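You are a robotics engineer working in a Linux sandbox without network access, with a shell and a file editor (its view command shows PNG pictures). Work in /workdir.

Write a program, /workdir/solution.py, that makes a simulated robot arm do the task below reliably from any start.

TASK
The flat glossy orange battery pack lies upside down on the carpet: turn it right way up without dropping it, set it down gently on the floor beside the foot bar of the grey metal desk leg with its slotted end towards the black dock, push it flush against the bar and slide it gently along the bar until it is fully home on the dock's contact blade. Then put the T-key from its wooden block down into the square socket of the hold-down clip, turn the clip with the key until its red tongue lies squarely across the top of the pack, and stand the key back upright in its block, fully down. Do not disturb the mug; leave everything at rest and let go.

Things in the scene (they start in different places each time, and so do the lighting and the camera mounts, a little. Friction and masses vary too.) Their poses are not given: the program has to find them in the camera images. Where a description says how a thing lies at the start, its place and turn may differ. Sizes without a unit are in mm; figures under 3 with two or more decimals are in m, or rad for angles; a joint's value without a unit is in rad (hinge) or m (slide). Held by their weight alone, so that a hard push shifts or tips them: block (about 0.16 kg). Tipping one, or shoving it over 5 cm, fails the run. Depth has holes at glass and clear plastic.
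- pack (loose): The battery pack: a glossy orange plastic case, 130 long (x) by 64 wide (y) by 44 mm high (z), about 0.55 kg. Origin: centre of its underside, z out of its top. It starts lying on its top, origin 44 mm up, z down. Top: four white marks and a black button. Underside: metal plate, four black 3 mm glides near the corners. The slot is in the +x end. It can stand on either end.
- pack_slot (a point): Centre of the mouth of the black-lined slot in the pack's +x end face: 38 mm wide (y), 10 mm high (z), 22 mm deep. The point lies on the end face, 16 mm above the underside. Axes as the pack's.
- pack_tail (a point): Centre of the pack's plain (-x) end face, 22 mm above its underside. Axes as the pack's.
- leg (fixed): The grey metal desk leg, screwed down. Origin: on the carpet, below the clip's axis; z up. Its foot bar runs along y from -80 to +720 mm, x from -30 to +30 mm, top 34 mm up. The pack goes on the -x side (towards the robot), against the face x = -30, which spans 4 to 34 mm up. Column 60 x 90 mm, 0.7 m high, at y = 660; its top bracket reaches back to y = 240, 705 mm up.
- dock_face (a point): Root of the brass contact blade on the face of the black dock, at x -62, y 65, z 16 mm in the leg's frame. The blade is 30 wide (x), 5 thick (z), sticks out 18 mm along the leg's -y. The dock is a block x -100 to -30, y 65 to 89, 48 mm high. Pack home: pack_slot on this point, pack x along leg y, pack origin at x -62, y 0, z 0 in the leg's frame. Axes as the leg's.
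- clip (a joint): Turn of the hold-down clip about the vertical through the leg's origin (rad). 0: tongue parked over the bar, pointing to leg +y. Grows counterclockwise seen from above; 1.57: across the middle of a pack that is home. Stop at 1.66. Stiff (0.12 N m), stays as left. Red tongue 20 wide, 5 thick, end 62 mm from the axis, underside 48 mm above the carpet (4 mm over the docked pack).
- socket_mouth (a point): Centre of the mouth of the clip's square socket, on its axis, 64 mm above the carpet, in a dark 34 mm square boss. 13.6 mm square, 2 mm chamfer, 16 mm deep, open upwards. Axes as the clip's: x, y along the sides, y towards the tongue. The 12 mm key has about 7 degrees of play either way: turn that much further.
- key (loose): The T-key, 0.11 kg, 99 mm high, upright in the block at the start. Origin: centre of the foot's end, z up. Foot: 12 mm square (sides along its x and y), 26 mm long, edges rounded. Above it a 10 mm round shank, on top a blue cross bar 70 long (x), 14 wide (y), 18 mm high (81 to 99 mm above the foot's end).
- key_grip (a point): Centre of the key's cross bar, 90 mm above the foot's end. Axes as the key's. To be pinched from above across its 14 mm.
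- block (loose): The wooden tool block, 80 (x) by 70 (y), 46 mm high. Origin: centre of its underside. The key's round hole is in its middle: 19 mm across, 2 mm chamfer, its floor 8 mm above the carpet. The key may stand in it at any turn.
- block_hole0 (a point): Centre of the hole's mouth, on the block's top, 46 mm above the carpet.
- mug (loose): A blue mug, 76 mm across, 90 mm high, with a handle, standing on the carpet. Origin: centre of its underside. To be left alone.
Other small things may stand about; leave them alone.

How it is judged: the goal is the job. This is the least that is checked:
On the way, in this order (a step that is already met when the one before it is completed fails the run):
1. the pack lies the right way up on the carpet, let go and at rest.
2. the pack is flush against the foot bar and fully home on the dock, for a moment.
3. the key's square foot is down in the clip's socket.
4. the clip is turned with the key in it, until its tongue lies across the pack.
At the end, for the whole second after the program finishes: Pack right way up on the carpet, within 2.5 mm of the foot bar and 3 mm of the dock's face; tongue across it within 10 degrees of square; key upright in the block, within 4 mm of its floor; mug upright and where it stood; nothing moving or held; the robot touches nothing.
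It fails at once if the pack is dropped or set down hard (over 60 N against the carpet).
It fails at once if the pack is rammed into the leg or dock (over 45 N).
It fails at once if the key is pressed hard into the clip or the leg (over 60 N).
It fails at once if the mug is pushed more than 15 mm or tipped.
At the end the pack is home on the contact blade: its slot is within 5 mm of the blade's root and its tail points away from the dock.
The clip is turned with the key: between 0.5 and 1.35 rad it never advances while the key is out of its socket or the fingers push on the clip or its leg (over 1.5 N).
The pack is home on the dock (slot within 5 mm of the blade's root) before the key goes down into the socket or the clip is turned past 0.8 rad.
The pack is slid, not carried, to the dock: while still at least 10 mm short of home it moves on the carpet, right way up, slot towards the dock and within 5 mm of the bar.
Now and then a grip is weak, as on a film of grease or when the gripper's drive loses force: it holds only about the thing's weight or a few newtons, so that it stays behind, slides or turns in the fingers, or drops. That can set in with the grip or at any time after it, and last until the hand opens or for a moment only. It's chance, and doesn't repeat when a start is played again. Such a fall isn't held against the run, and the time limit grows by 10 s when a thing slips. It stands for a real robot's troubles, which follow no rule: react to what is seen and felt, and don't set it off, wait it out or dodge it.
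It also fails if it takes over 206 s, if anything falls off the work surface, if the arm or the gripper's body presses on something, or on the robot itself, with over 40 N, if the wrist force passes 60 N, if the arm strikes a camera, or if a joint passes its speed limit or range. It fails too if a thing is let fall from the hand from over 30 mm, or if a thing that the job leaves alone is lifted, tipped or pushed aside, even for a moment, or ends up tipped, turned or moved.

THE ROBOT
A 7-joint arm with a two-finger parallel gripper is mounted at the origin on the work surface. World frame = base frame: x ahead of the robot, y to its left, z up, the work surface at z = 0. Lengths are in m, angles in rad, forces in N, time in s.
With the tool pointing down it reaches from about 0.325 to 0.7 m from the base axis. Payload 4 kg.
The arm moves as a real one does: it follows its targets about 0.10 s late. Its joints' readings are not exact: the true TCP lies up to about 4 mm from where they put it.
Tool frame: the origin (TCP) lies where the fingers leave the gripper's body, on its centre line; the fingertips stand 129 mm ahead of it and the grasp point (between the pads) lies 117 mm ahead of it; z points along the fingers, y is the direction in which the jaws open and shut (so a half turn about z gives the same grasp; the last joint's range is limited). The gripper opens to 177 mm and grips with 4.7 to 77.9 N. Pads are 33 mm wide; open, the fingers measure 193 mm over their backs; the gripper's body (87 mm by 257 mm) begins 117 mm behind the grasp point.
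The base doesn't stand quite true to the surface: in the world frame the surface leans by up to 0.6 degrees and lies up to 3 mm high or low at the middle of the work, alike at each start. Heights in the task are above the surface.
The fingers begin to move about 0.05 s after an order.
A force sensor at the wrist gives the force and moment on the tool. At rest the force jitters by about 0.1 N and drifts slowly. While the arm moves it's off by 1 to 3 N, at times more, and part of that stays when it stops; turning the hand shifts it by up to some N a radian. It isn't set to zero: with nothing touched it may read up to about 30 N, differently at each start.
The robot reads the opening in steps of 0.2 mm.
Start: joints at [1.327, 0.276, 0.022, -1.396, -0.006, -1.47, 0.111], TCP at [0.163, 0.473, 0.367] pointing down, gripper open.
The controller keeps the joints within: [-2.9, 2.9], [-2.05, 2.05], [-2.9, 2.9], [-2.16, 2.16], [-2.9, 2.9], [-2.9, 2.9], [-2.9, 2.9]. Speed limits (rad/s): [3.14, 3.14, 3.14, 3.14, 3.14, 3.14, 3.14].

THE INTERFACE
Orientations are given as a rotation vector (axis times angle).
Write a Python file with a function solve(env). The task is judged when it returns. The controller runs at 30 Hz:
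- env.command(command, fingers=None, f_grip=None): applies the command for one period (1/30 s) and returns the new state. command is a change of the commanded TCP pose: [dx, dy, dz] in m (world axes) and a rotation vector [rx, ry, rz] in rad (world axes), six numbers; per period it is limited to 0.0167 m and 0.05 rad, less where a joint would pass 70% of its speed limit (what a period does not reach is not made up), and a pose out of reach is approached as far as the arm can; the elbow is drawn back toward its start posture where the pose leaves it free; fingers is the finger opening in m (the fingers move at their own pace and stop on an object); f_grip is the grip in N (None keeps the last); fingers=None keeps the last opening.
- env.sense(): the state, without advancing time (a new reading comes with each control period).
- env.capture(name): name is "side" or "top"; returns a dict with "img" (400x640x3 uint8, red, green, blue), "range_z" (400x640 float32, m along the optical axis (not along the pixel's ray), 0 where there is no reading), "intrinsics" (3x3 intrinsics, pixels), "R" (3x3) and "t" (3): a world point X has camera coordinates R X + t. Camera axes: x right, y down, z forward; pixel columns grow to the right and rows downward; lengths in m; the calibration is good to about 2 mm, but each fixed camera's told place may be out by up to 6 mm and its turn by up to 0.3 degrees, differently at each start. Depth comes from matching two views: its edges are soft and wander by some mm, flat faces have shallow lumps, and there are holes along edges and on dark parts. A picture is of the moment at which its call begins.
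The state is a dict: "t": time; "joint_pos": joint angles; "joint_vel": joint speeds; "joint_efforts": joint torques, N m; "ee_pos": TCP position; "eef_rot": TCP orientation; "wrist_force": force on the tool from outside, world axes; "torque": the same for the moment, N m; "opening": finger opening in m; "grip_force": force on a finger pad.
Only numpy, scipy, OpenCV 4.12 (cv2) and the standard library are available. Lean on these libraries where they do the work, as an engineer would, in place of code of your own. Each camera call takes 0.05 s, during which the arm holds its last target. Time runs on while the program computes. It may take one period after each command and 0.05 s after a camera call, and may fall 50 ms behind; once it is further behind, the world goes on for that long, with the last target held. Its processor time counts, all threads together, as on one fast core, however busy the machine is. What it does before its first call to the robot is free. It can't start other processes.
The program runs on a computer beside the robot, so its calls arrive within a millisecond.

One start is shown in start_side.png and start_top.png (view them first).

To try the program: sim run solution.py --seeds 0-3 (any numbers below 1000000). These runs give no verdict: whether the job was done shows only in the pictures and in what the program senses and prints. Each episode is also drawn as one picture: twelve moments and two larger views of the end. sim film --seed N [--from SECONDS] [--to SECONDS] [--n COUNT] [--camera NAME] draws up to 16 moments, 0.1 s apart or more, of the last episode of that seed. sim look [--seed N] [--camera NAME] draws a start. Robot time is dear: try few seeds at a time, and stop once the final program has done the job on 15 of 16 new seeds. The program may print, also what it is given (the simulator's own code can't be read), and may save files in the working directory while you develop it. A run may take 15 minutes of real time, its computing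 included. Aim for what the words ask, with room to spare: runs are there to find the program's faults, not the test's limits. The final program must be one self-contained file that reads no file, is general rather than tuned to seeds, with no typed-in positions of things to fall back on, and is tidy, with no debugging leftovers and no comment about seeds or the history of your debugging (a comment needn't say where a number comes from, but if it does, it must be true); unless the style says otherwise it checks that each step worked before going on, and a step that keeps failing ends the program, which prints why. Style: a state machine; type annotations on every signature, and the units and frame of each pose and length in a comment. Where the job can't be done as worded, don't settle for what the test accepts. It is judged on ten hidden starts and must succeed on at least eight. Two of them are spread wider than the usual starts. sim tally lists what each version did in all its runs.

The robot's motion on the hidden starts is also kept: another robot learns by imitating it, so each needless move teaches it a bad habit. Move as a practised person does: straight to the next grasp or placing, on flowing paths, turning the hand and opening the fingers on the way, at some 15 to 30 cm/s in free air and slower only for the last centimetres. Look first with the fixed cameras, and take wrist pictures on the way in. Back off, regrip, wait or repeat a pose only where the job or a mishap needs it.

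View /workdir/start_side.png

View /workdir/start_top.png

```bash
cd /workdir; ls -la; sim --help; sim run --help; sim film --help; sim look --help; python3 --version; nproc; python3 -c "import matplotlib; print(matplotlib.__version__)"
```

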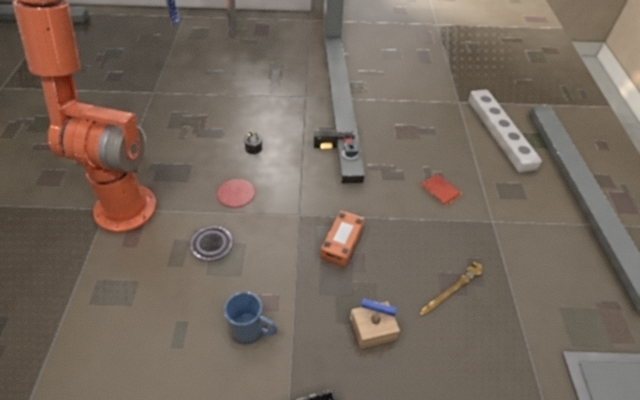

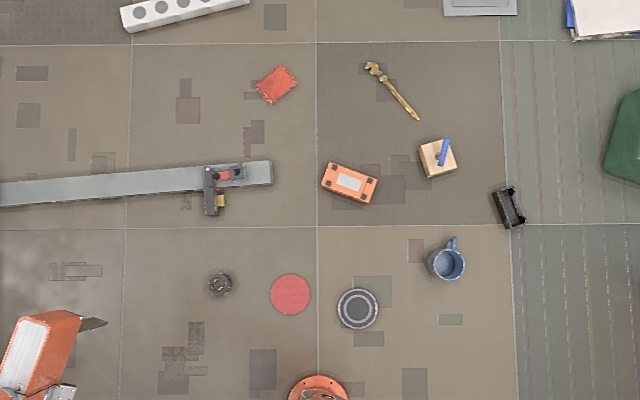

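```text
total 636
drwxr-xr-x  3 agent agent   4096 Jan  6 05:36 .
drwxr-xr-x 23 root  root    4096 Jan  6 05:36 ..
drwxr-xr-x  2 agent agent   4096 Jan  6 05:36 pics
-rw-r--r--  1 agent agent 309309 Jan  1  1970 start_side.png
-rw-r--r--  1 agent agent 324841 Jan  1  1970 start_top.png
usage: sim [-h] {run,look,film,tally} ...

positional arguments:
  {run,look,film,tally}

options:
  -h, --help            show this help message and exit
usage: sim run [-h] [--seeds SEEDS] [--film] program

positional arguments:
  program

options:
  -h, --help     show this help message and exit
  --seeds SEEDS
  --film
usage: sim film [-h] [--seed SEED] [--from START] [--to STOP] [--n N]
                [--camera CAMERA]

options:
  -h, --help       show this help message and exit
  --seed SEED
  --from START
  --to STOP
  --n N
  --camera CAMERA
usage: sim look [-h] [--seed SEED] [--camera CAMERA]

options:
  -h, --help       show this help message and exit
  --seed SEED
  --camera CAMERA
Python 3.13.15
4
Traceback (most recent call last):
  File "<string>", line 1, in <module>
    import matplotlib; print(matplotlib.__version__)
    ^^^^^^^^^^^^^^^^^
ModuleNotFoundError: No module named 'matplotlib'
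```

```bash
cd /workdir; mkdir -p dev data; cat > dev/grab.py <<'E'
import numpy as np, pickle, time, os
def solve(env):
    s=env.sense()
    d={'s':s}
    for n in ('top','side'):
        d[n]=[env.capture(n) for _ in range(2)]
    k=len(os.listdir('/workdir/data'))
    print(k, s)
    for n in ('top','side'):
        c=d[n][0]; print(n,c['intrinsics'],c['R'],-c['R'].T@c['t'])
    pickle.dump(d,open(f'/workdir/data/g{int(time.time()*1000)}.pkl','wb'))
E
time sim run dev/grab.py --seeds 0-1; ls data pics
```

```text
seed 0: ran (1.5 s)
  peaks (forces smoothed over 0.04 s; joint_speed as a share of its limit): {'wrist_N': 0.01, 'joint_speed': 0.0}
  printed:
    1 {'t': 0.0, 'joint_pos': array([ 1.32825509,  0.27571981,  0.0260943 , -1.39630882, -0.00612538,
           -1.46784496,  0.11178525]), 'joint_vel': array([-0.00248202, -0.00131322, -0.00215263,  0.00063809,  0.00094422,
            0.00408105,  0.00011404]), 'joint_efforts': array([ -0.07162063, -28.72520942,  -0.87641058,  15.40609686,
            -1.5933594 ,   0.04668215,   0.0793785 ]), 'ee_pos': array([0.1614359 , 0.47394876, 0.36715365]), 'eef_rot': array([-2.55327304e+00, -1.82704132e+00, -1.05294974e-03]), 'wrist_force': array([  4.34903412,   8.47968044, -14.21117254]), 'torque': array([ 0.20762802, -0.26493306, -0.09650645]), 'grip_force': 0.0, 'opening': 0.17729999999999999}
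    top [[483.73859853   0.         327.92368493]
     [  0.         483.73859853 197.4614495 ]
     [  0.           0.           1.        ]] [[-7.33786375e-03 -9.99971686e-01 -1.66792753e-03]
     [-9.93377011e-01  7.48071598e-03 -1.14656672e-01]
     [ 1.14665903e-01  8.15545826e-04 -9.93403778e-01]] [ 0.37296474 -0.04857027  1.24211104]
    side [[475.94428683   0.         311.02873662]
     [  0.         475.94428683 204.78469522]
     [  0.           0.           1.        ]] [[ 0.99891432 -0.04620415  0.00594661]
     [-0.03076557 -0.75015318 -0.66054802]
     [ 0.03498093  0.65964793 -0.75076025]] [ 0.4675365  -0.7954425   0.93574347]
seed 1: ran (1.5 s)
  peaks (forces smoothed over 0.04 s; joint_speed as a share of its limit): {'wrist_N': 0.01, 'joint_speed': 0.0}
  printed:
    0 {'t': 0.0, 'joint_pos': array([ 1.32828451,  0.27574678,  0.02605328, -1.3963381 , -0.00611707,
           -1.46776715,  0.1117271 ]), 'joint_vel': array([-0.00212765, -0.00041326,  0.00247076,  0.0027345 ,  0.00124841,
            0.00224162,  0.00080831]), 'joint_efforts': array([ -0.06161121, -28.65072985,  -0.84060553,  15.49475648,
            -1.52701393,   0.07528753,   0.07821235]), 'ee_pos': array([0.16143976, 0.47396015, 0.36713007]), 'eef_rot': array([-2.55321950e+00, -1.82709448e+00, -1.08019105e-03]), 'wrist_force': array([ 1.29614902, -7.99777179, -3.66221847]), 'torque': array([-0.08740698,  0.02004711, -0.09148653]), 'grip_force': 0.0, 'opening': 0.17729999999999999}
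    top [[483.73859853   0.         327.92368493]
     [  0.         483.73859853 197.4614495 ]
     [  0.           0.           1.        ]] [[-0.02004443 -0.99977544 -0.00687681]
     [-0.99211744  0.02074095 -0.12358316]
     [ 0.12369804  0.00434545 -0.99231039]] [ 0.35543747 -0.03807234  1.26319008]
    side [[475.94428683   0.         311.02873662]
     [  0.         475.94428683 204.78469522]
     [  0.           0.           1.        ]] [[ 0.99720214 -0.07254029 -0.01805007]
     [-0.06674385 -0.75528626 -0.65198767]
     [ 0.03366241  0.65136823 -0.75801469]] [ 0.46708863 -0.78116475  0.95021203]
2 run
data:
g1799213819770.pkl
g1799213819832.pkl

pics:

real	0m4.329s
user	0m0.039s
sys	0m0.000s
```

```bash
cd /workdir; rm data/*; cat > dev/grab.py <<'E'
import numpy as np, pickle, time, os
def solve(env):
    s=env.sense()
    d={'s':s}
    for n in ('top','side'):
        d[n]=[env.capture(n) for _ in range(3)]
    k=str(int(abs(d['top'][0]['t'][0])*1e7))
    print(k, [a for a in dir(env) if a[0]!='_'])
    pickle.dump(d,open(f'/workdir/data/g{k}.pkl','wb'))
E
sim run dev/grab.py --seeds 0-15 > dev/grab.log; head -8 dev/grab.log
python3 - <<'E'
import re,os
t=open('dev/grab.log').read()
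for s,k in re.findall(r'seed (\d+):.*?printed:\s+(\d+)',t,re.S): os.rename(f'data/g{k}.pkl',f'data/s{s}.pkl')
import pickle,numpy as np,cv2
for cam in('top','side'):
  ims=[pickle.load(open(f'data/s{i}.pkl','rb'))[cam][0]['img'][:,:,::-1] for i in range(16)]
  cv2.imwrite(f'dev/{cam}0.png',np.vstack([np.hstack(ims[i*3:i*3+3]) for i in range(4)]))
E
ls pics
```

View /workdir/dev/top0.png

View /workdir/dev/side0.png

```text
seed 0: ran (1.6 s)
  peaks (forces smoothed over 0.04 s; joint_speed as a share of its limit): {'wrist_N': 0.01, 'joint_speed': 0.0}
  printed:
    437603 ['MotionError', 'capture', 'command', 'sense']
seed 1: ran (1.6 s)
  peaks (forces smoothed over 0.04 s; joint_speed as a share of its limit): {'wrist_N': 0.01, 'joint_speed': 0.0}
  printed:
    222525 ['MotionError', 'capture', 'command', 'sense']
```

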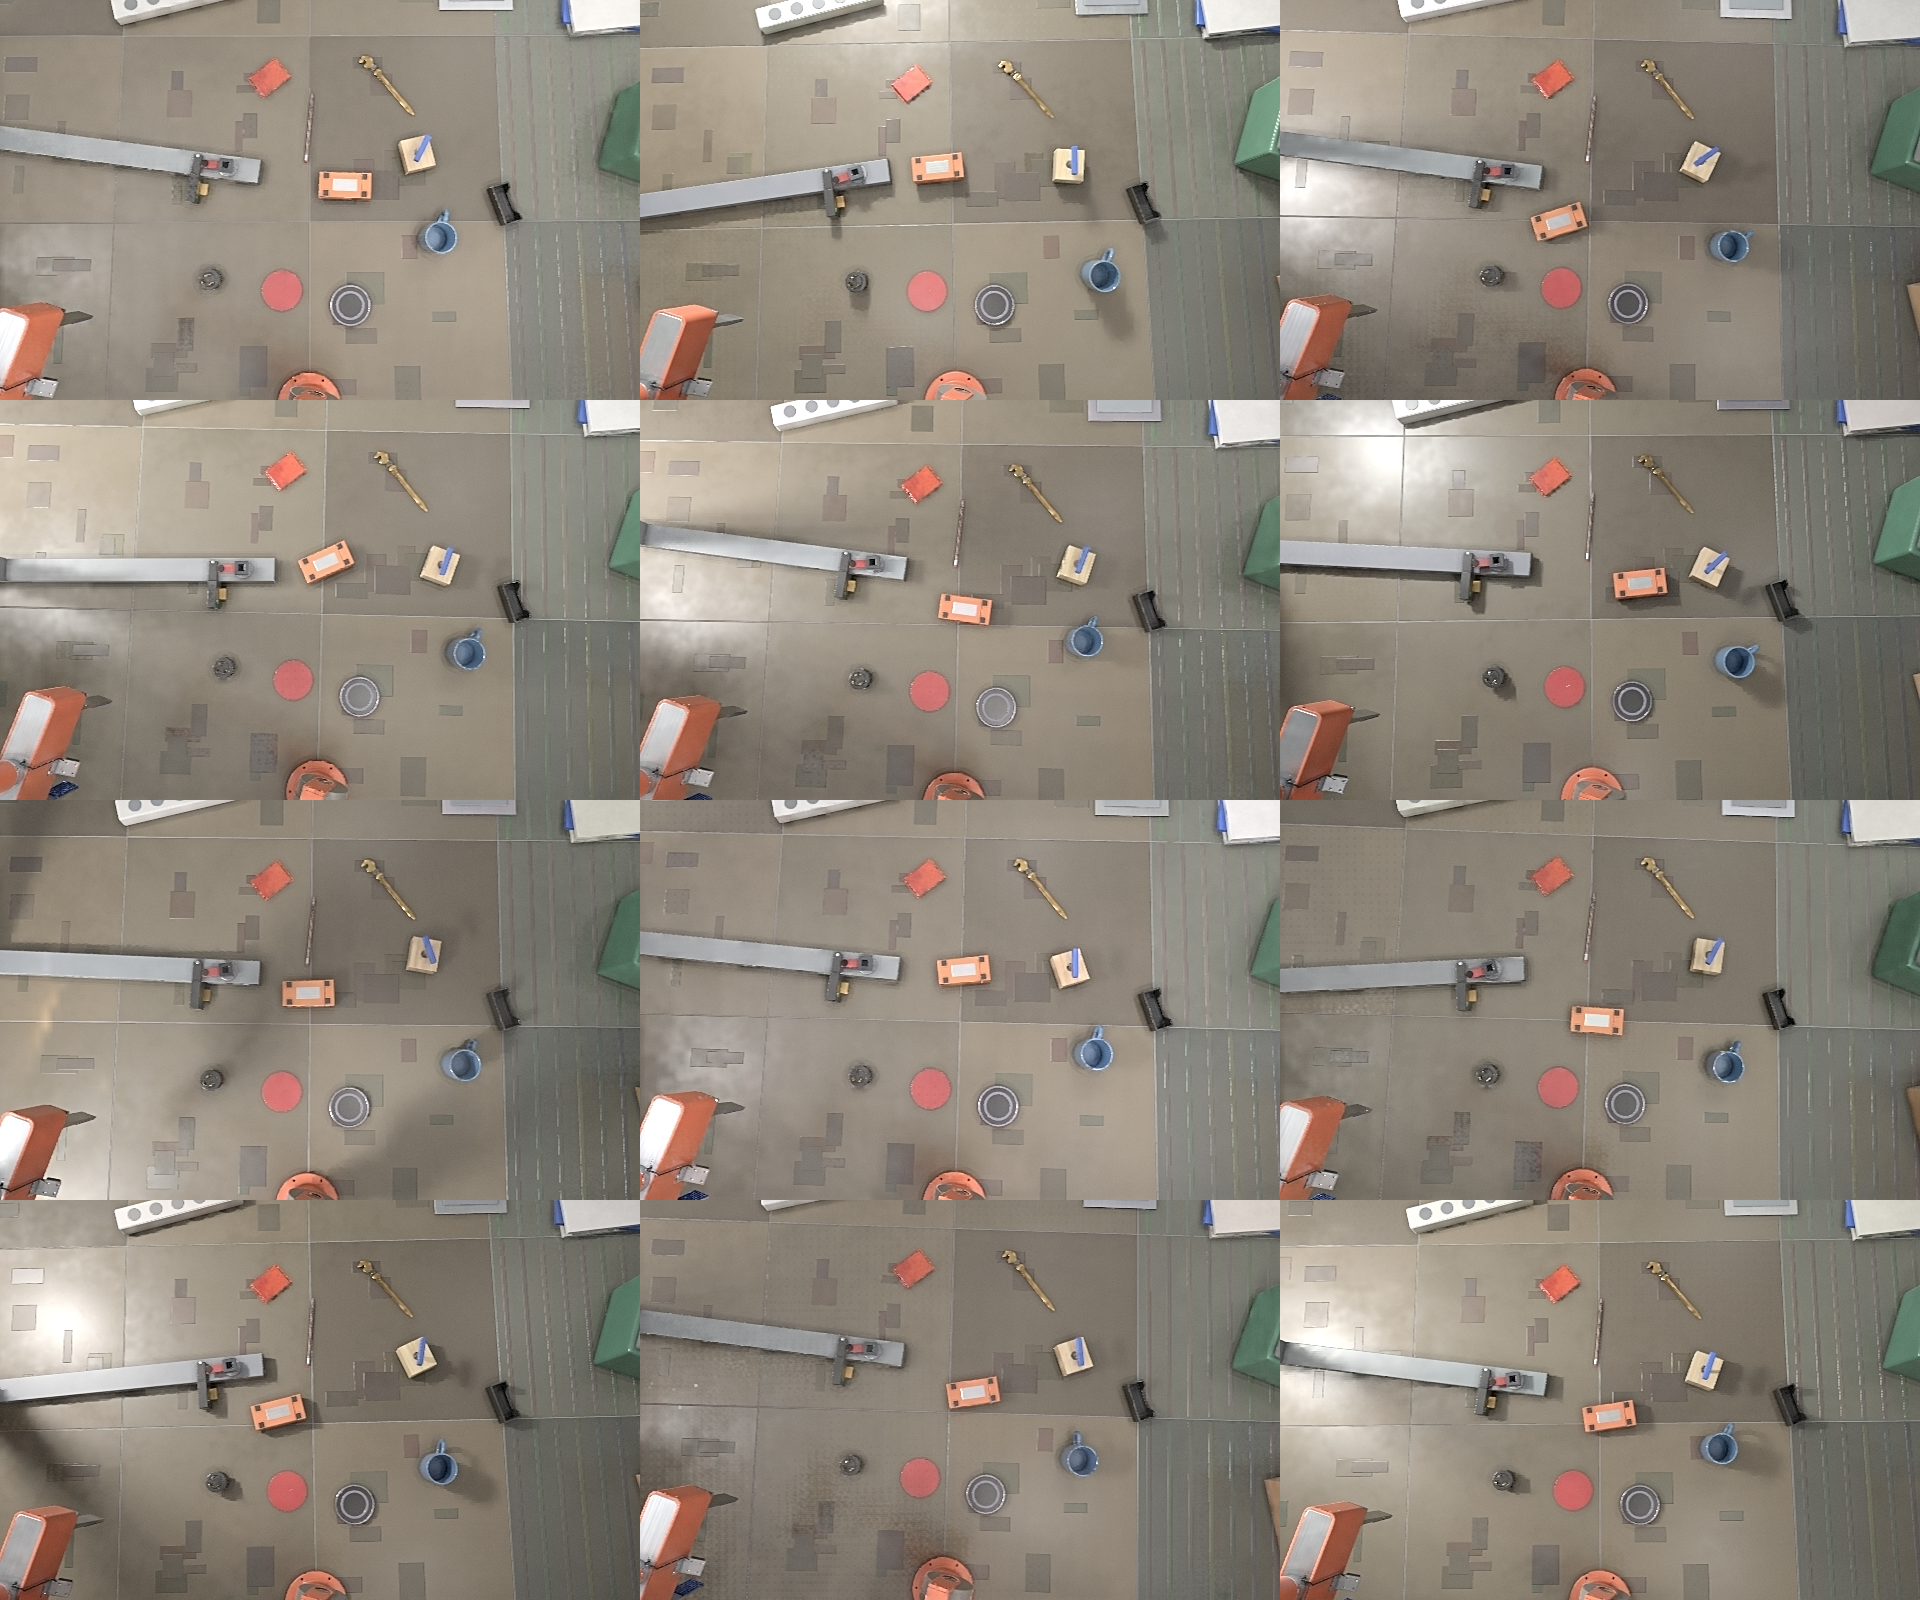

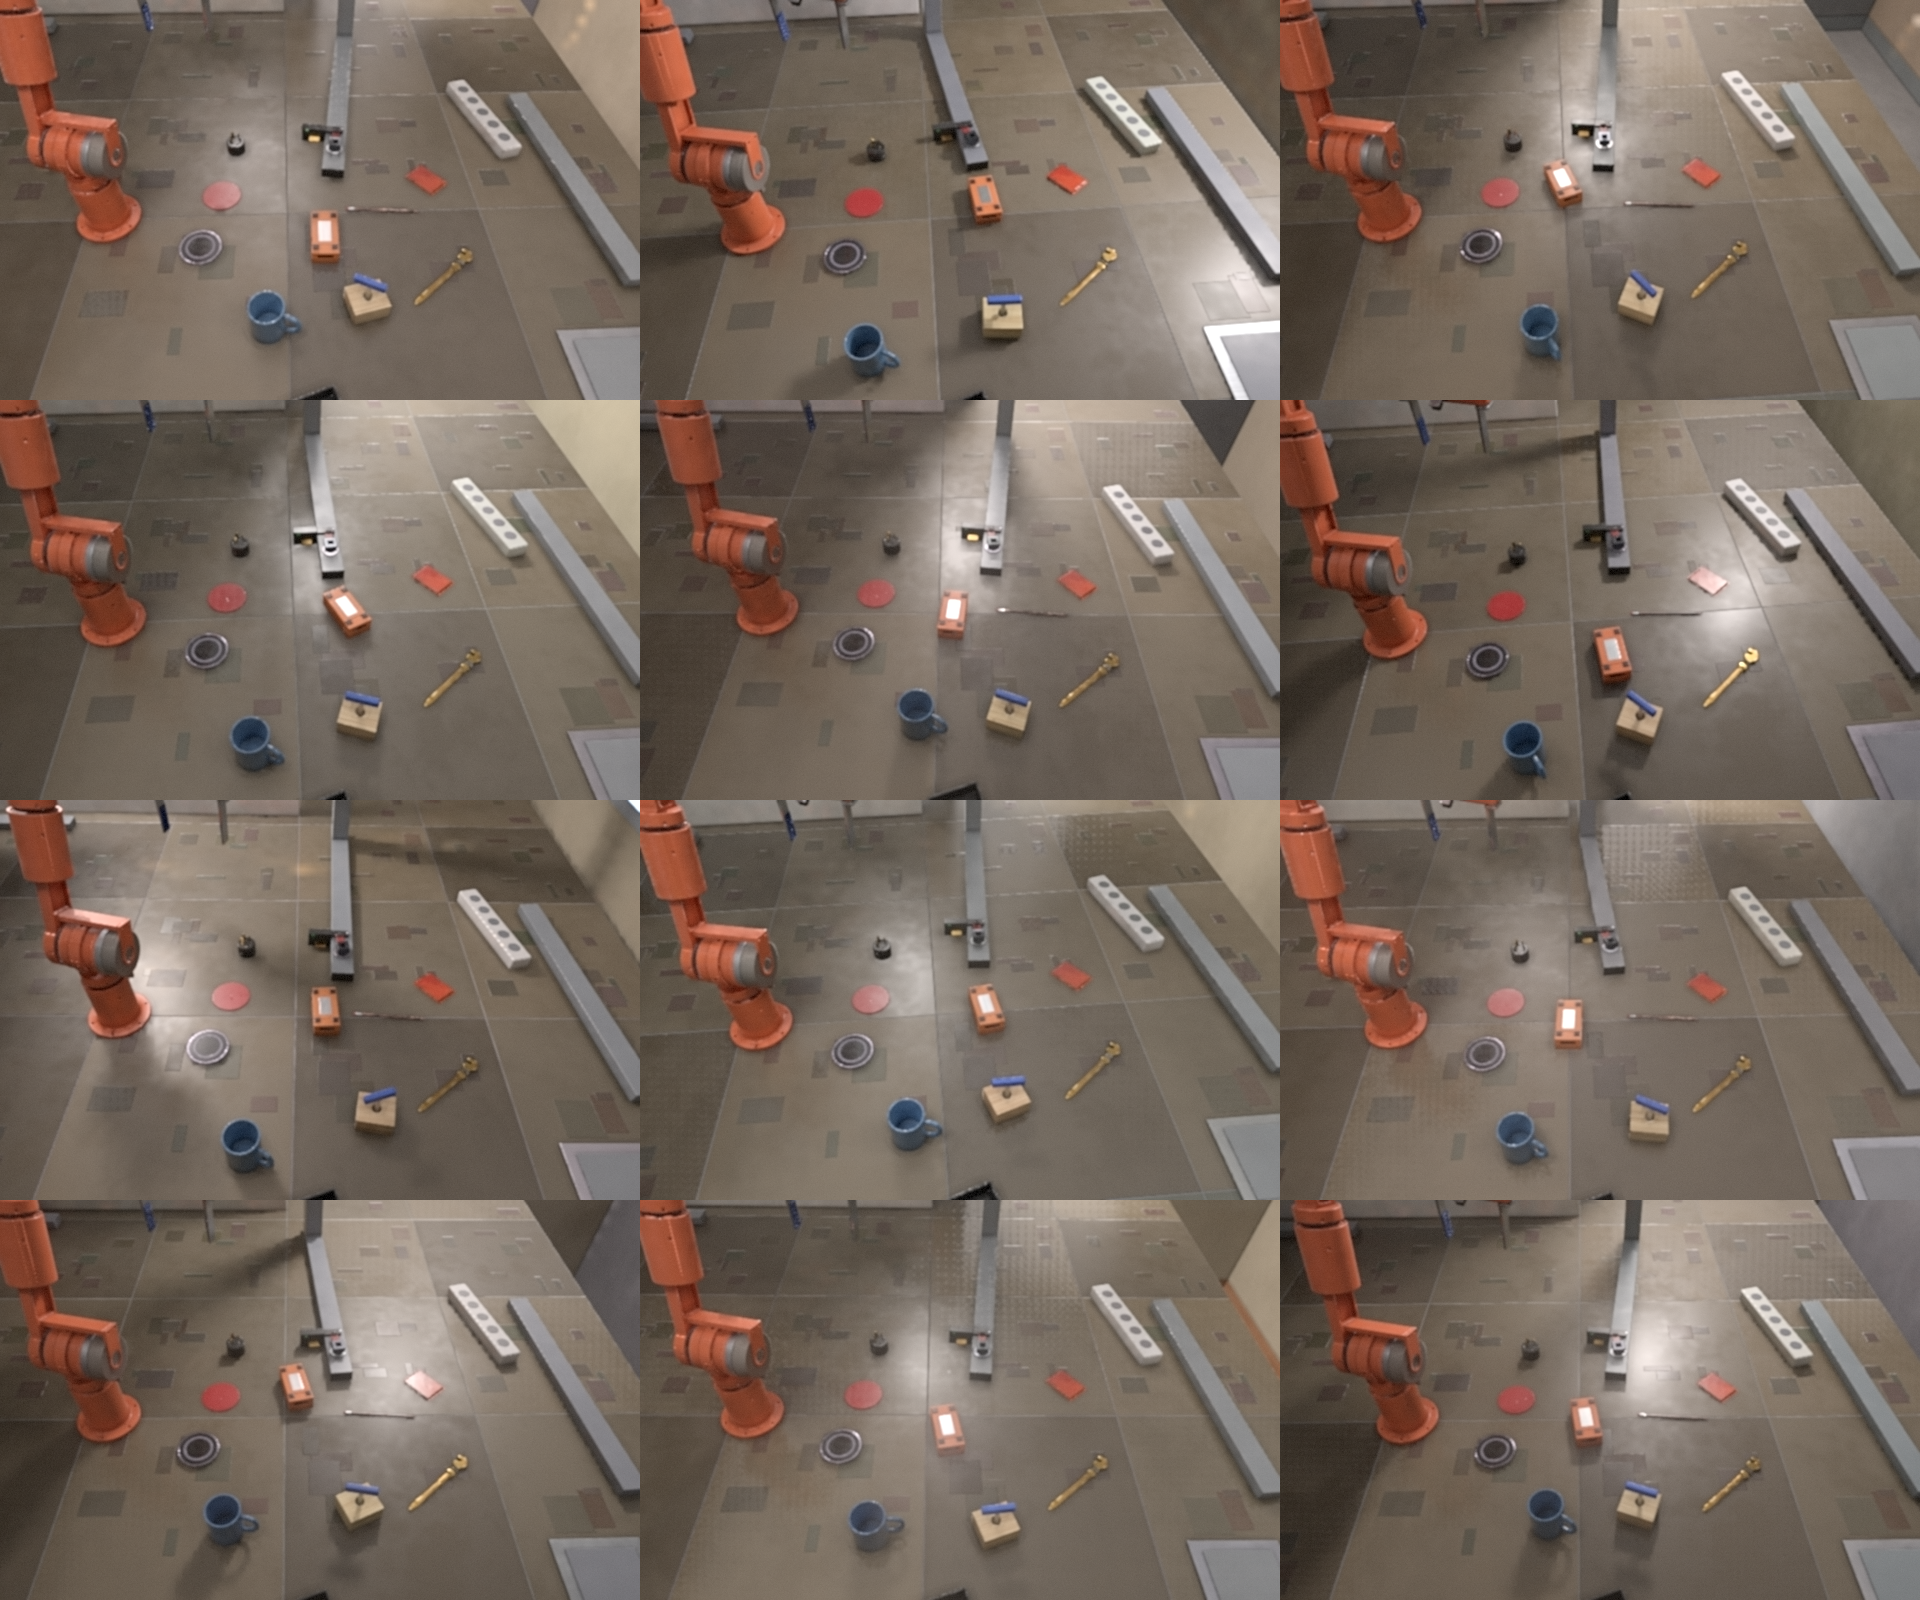

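```bash
cd /workdir; cat > dev/zoom.py <<'E'
import pickle,numpy as np,cv2
def proj(c,X):
    p=c['intrinsics']@(c['R']@X+c['t']); return p[:2]/p[2]
def cloud(c):
    v,u=np.mgrid[:400,:640]; K=c['intrinsics']; z=c['range_z']
    P=np.dstack([(u-K[0,2])/K[0,0]*z,(v-K[1,2])/K[1,1]*z,z]); return (P-c['t'])@c['R']
rows=[]
for s in (0,3):
  d=pickle.load(open(f'data/s{s}.pkl','rb'))
  for cam in('top','side'):
    c=d[cam][0]; P=cloud(c); h=np.clip((P[...,2]+.01)/.11*255,0,255).astype(np.uint8); h=cv2.applyColorMap(h,cv2.COLORMAP_JET); h[c['range_z']==0]=0
    r=[]
    for X in ([.55,.19,.03],[.53,-.09,.03],[.58,-.3,.05]):
        u,v=proj(c,np.array(X)).astype(int)
        for im in(c['img'][:,:,::-1],h):
            r.append(cv2.resize(im[v-40:v+40,u-40:u+40],None,fx=4,fy=4,interpolation=cv2.INTER_CUBIC))
    rows.append(np.hstack(r))
    print(np.std(d[cam][0]['img'].astype(float)-d[cam][1]['img']), np.median(np.abs(d[cam][0]['range_z']-d[cam][1]['range_z'])))
cv2.imwrite('dev/z.png',np.vstack(rows))
E
python3 dev/zoom.py; sim look --seed 0 --camera foo; sim look --seed 0
```

View /workdir/dev/z.png

```text
2.15665810590457 0.0024596453
2.1927195970949653 0.0026140213
2.2792855784819412 0.0025125742
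2.2440438138870524 0.0025527477
picture: /workdir/pics/look_2.png
refused: cameras: side, top
```

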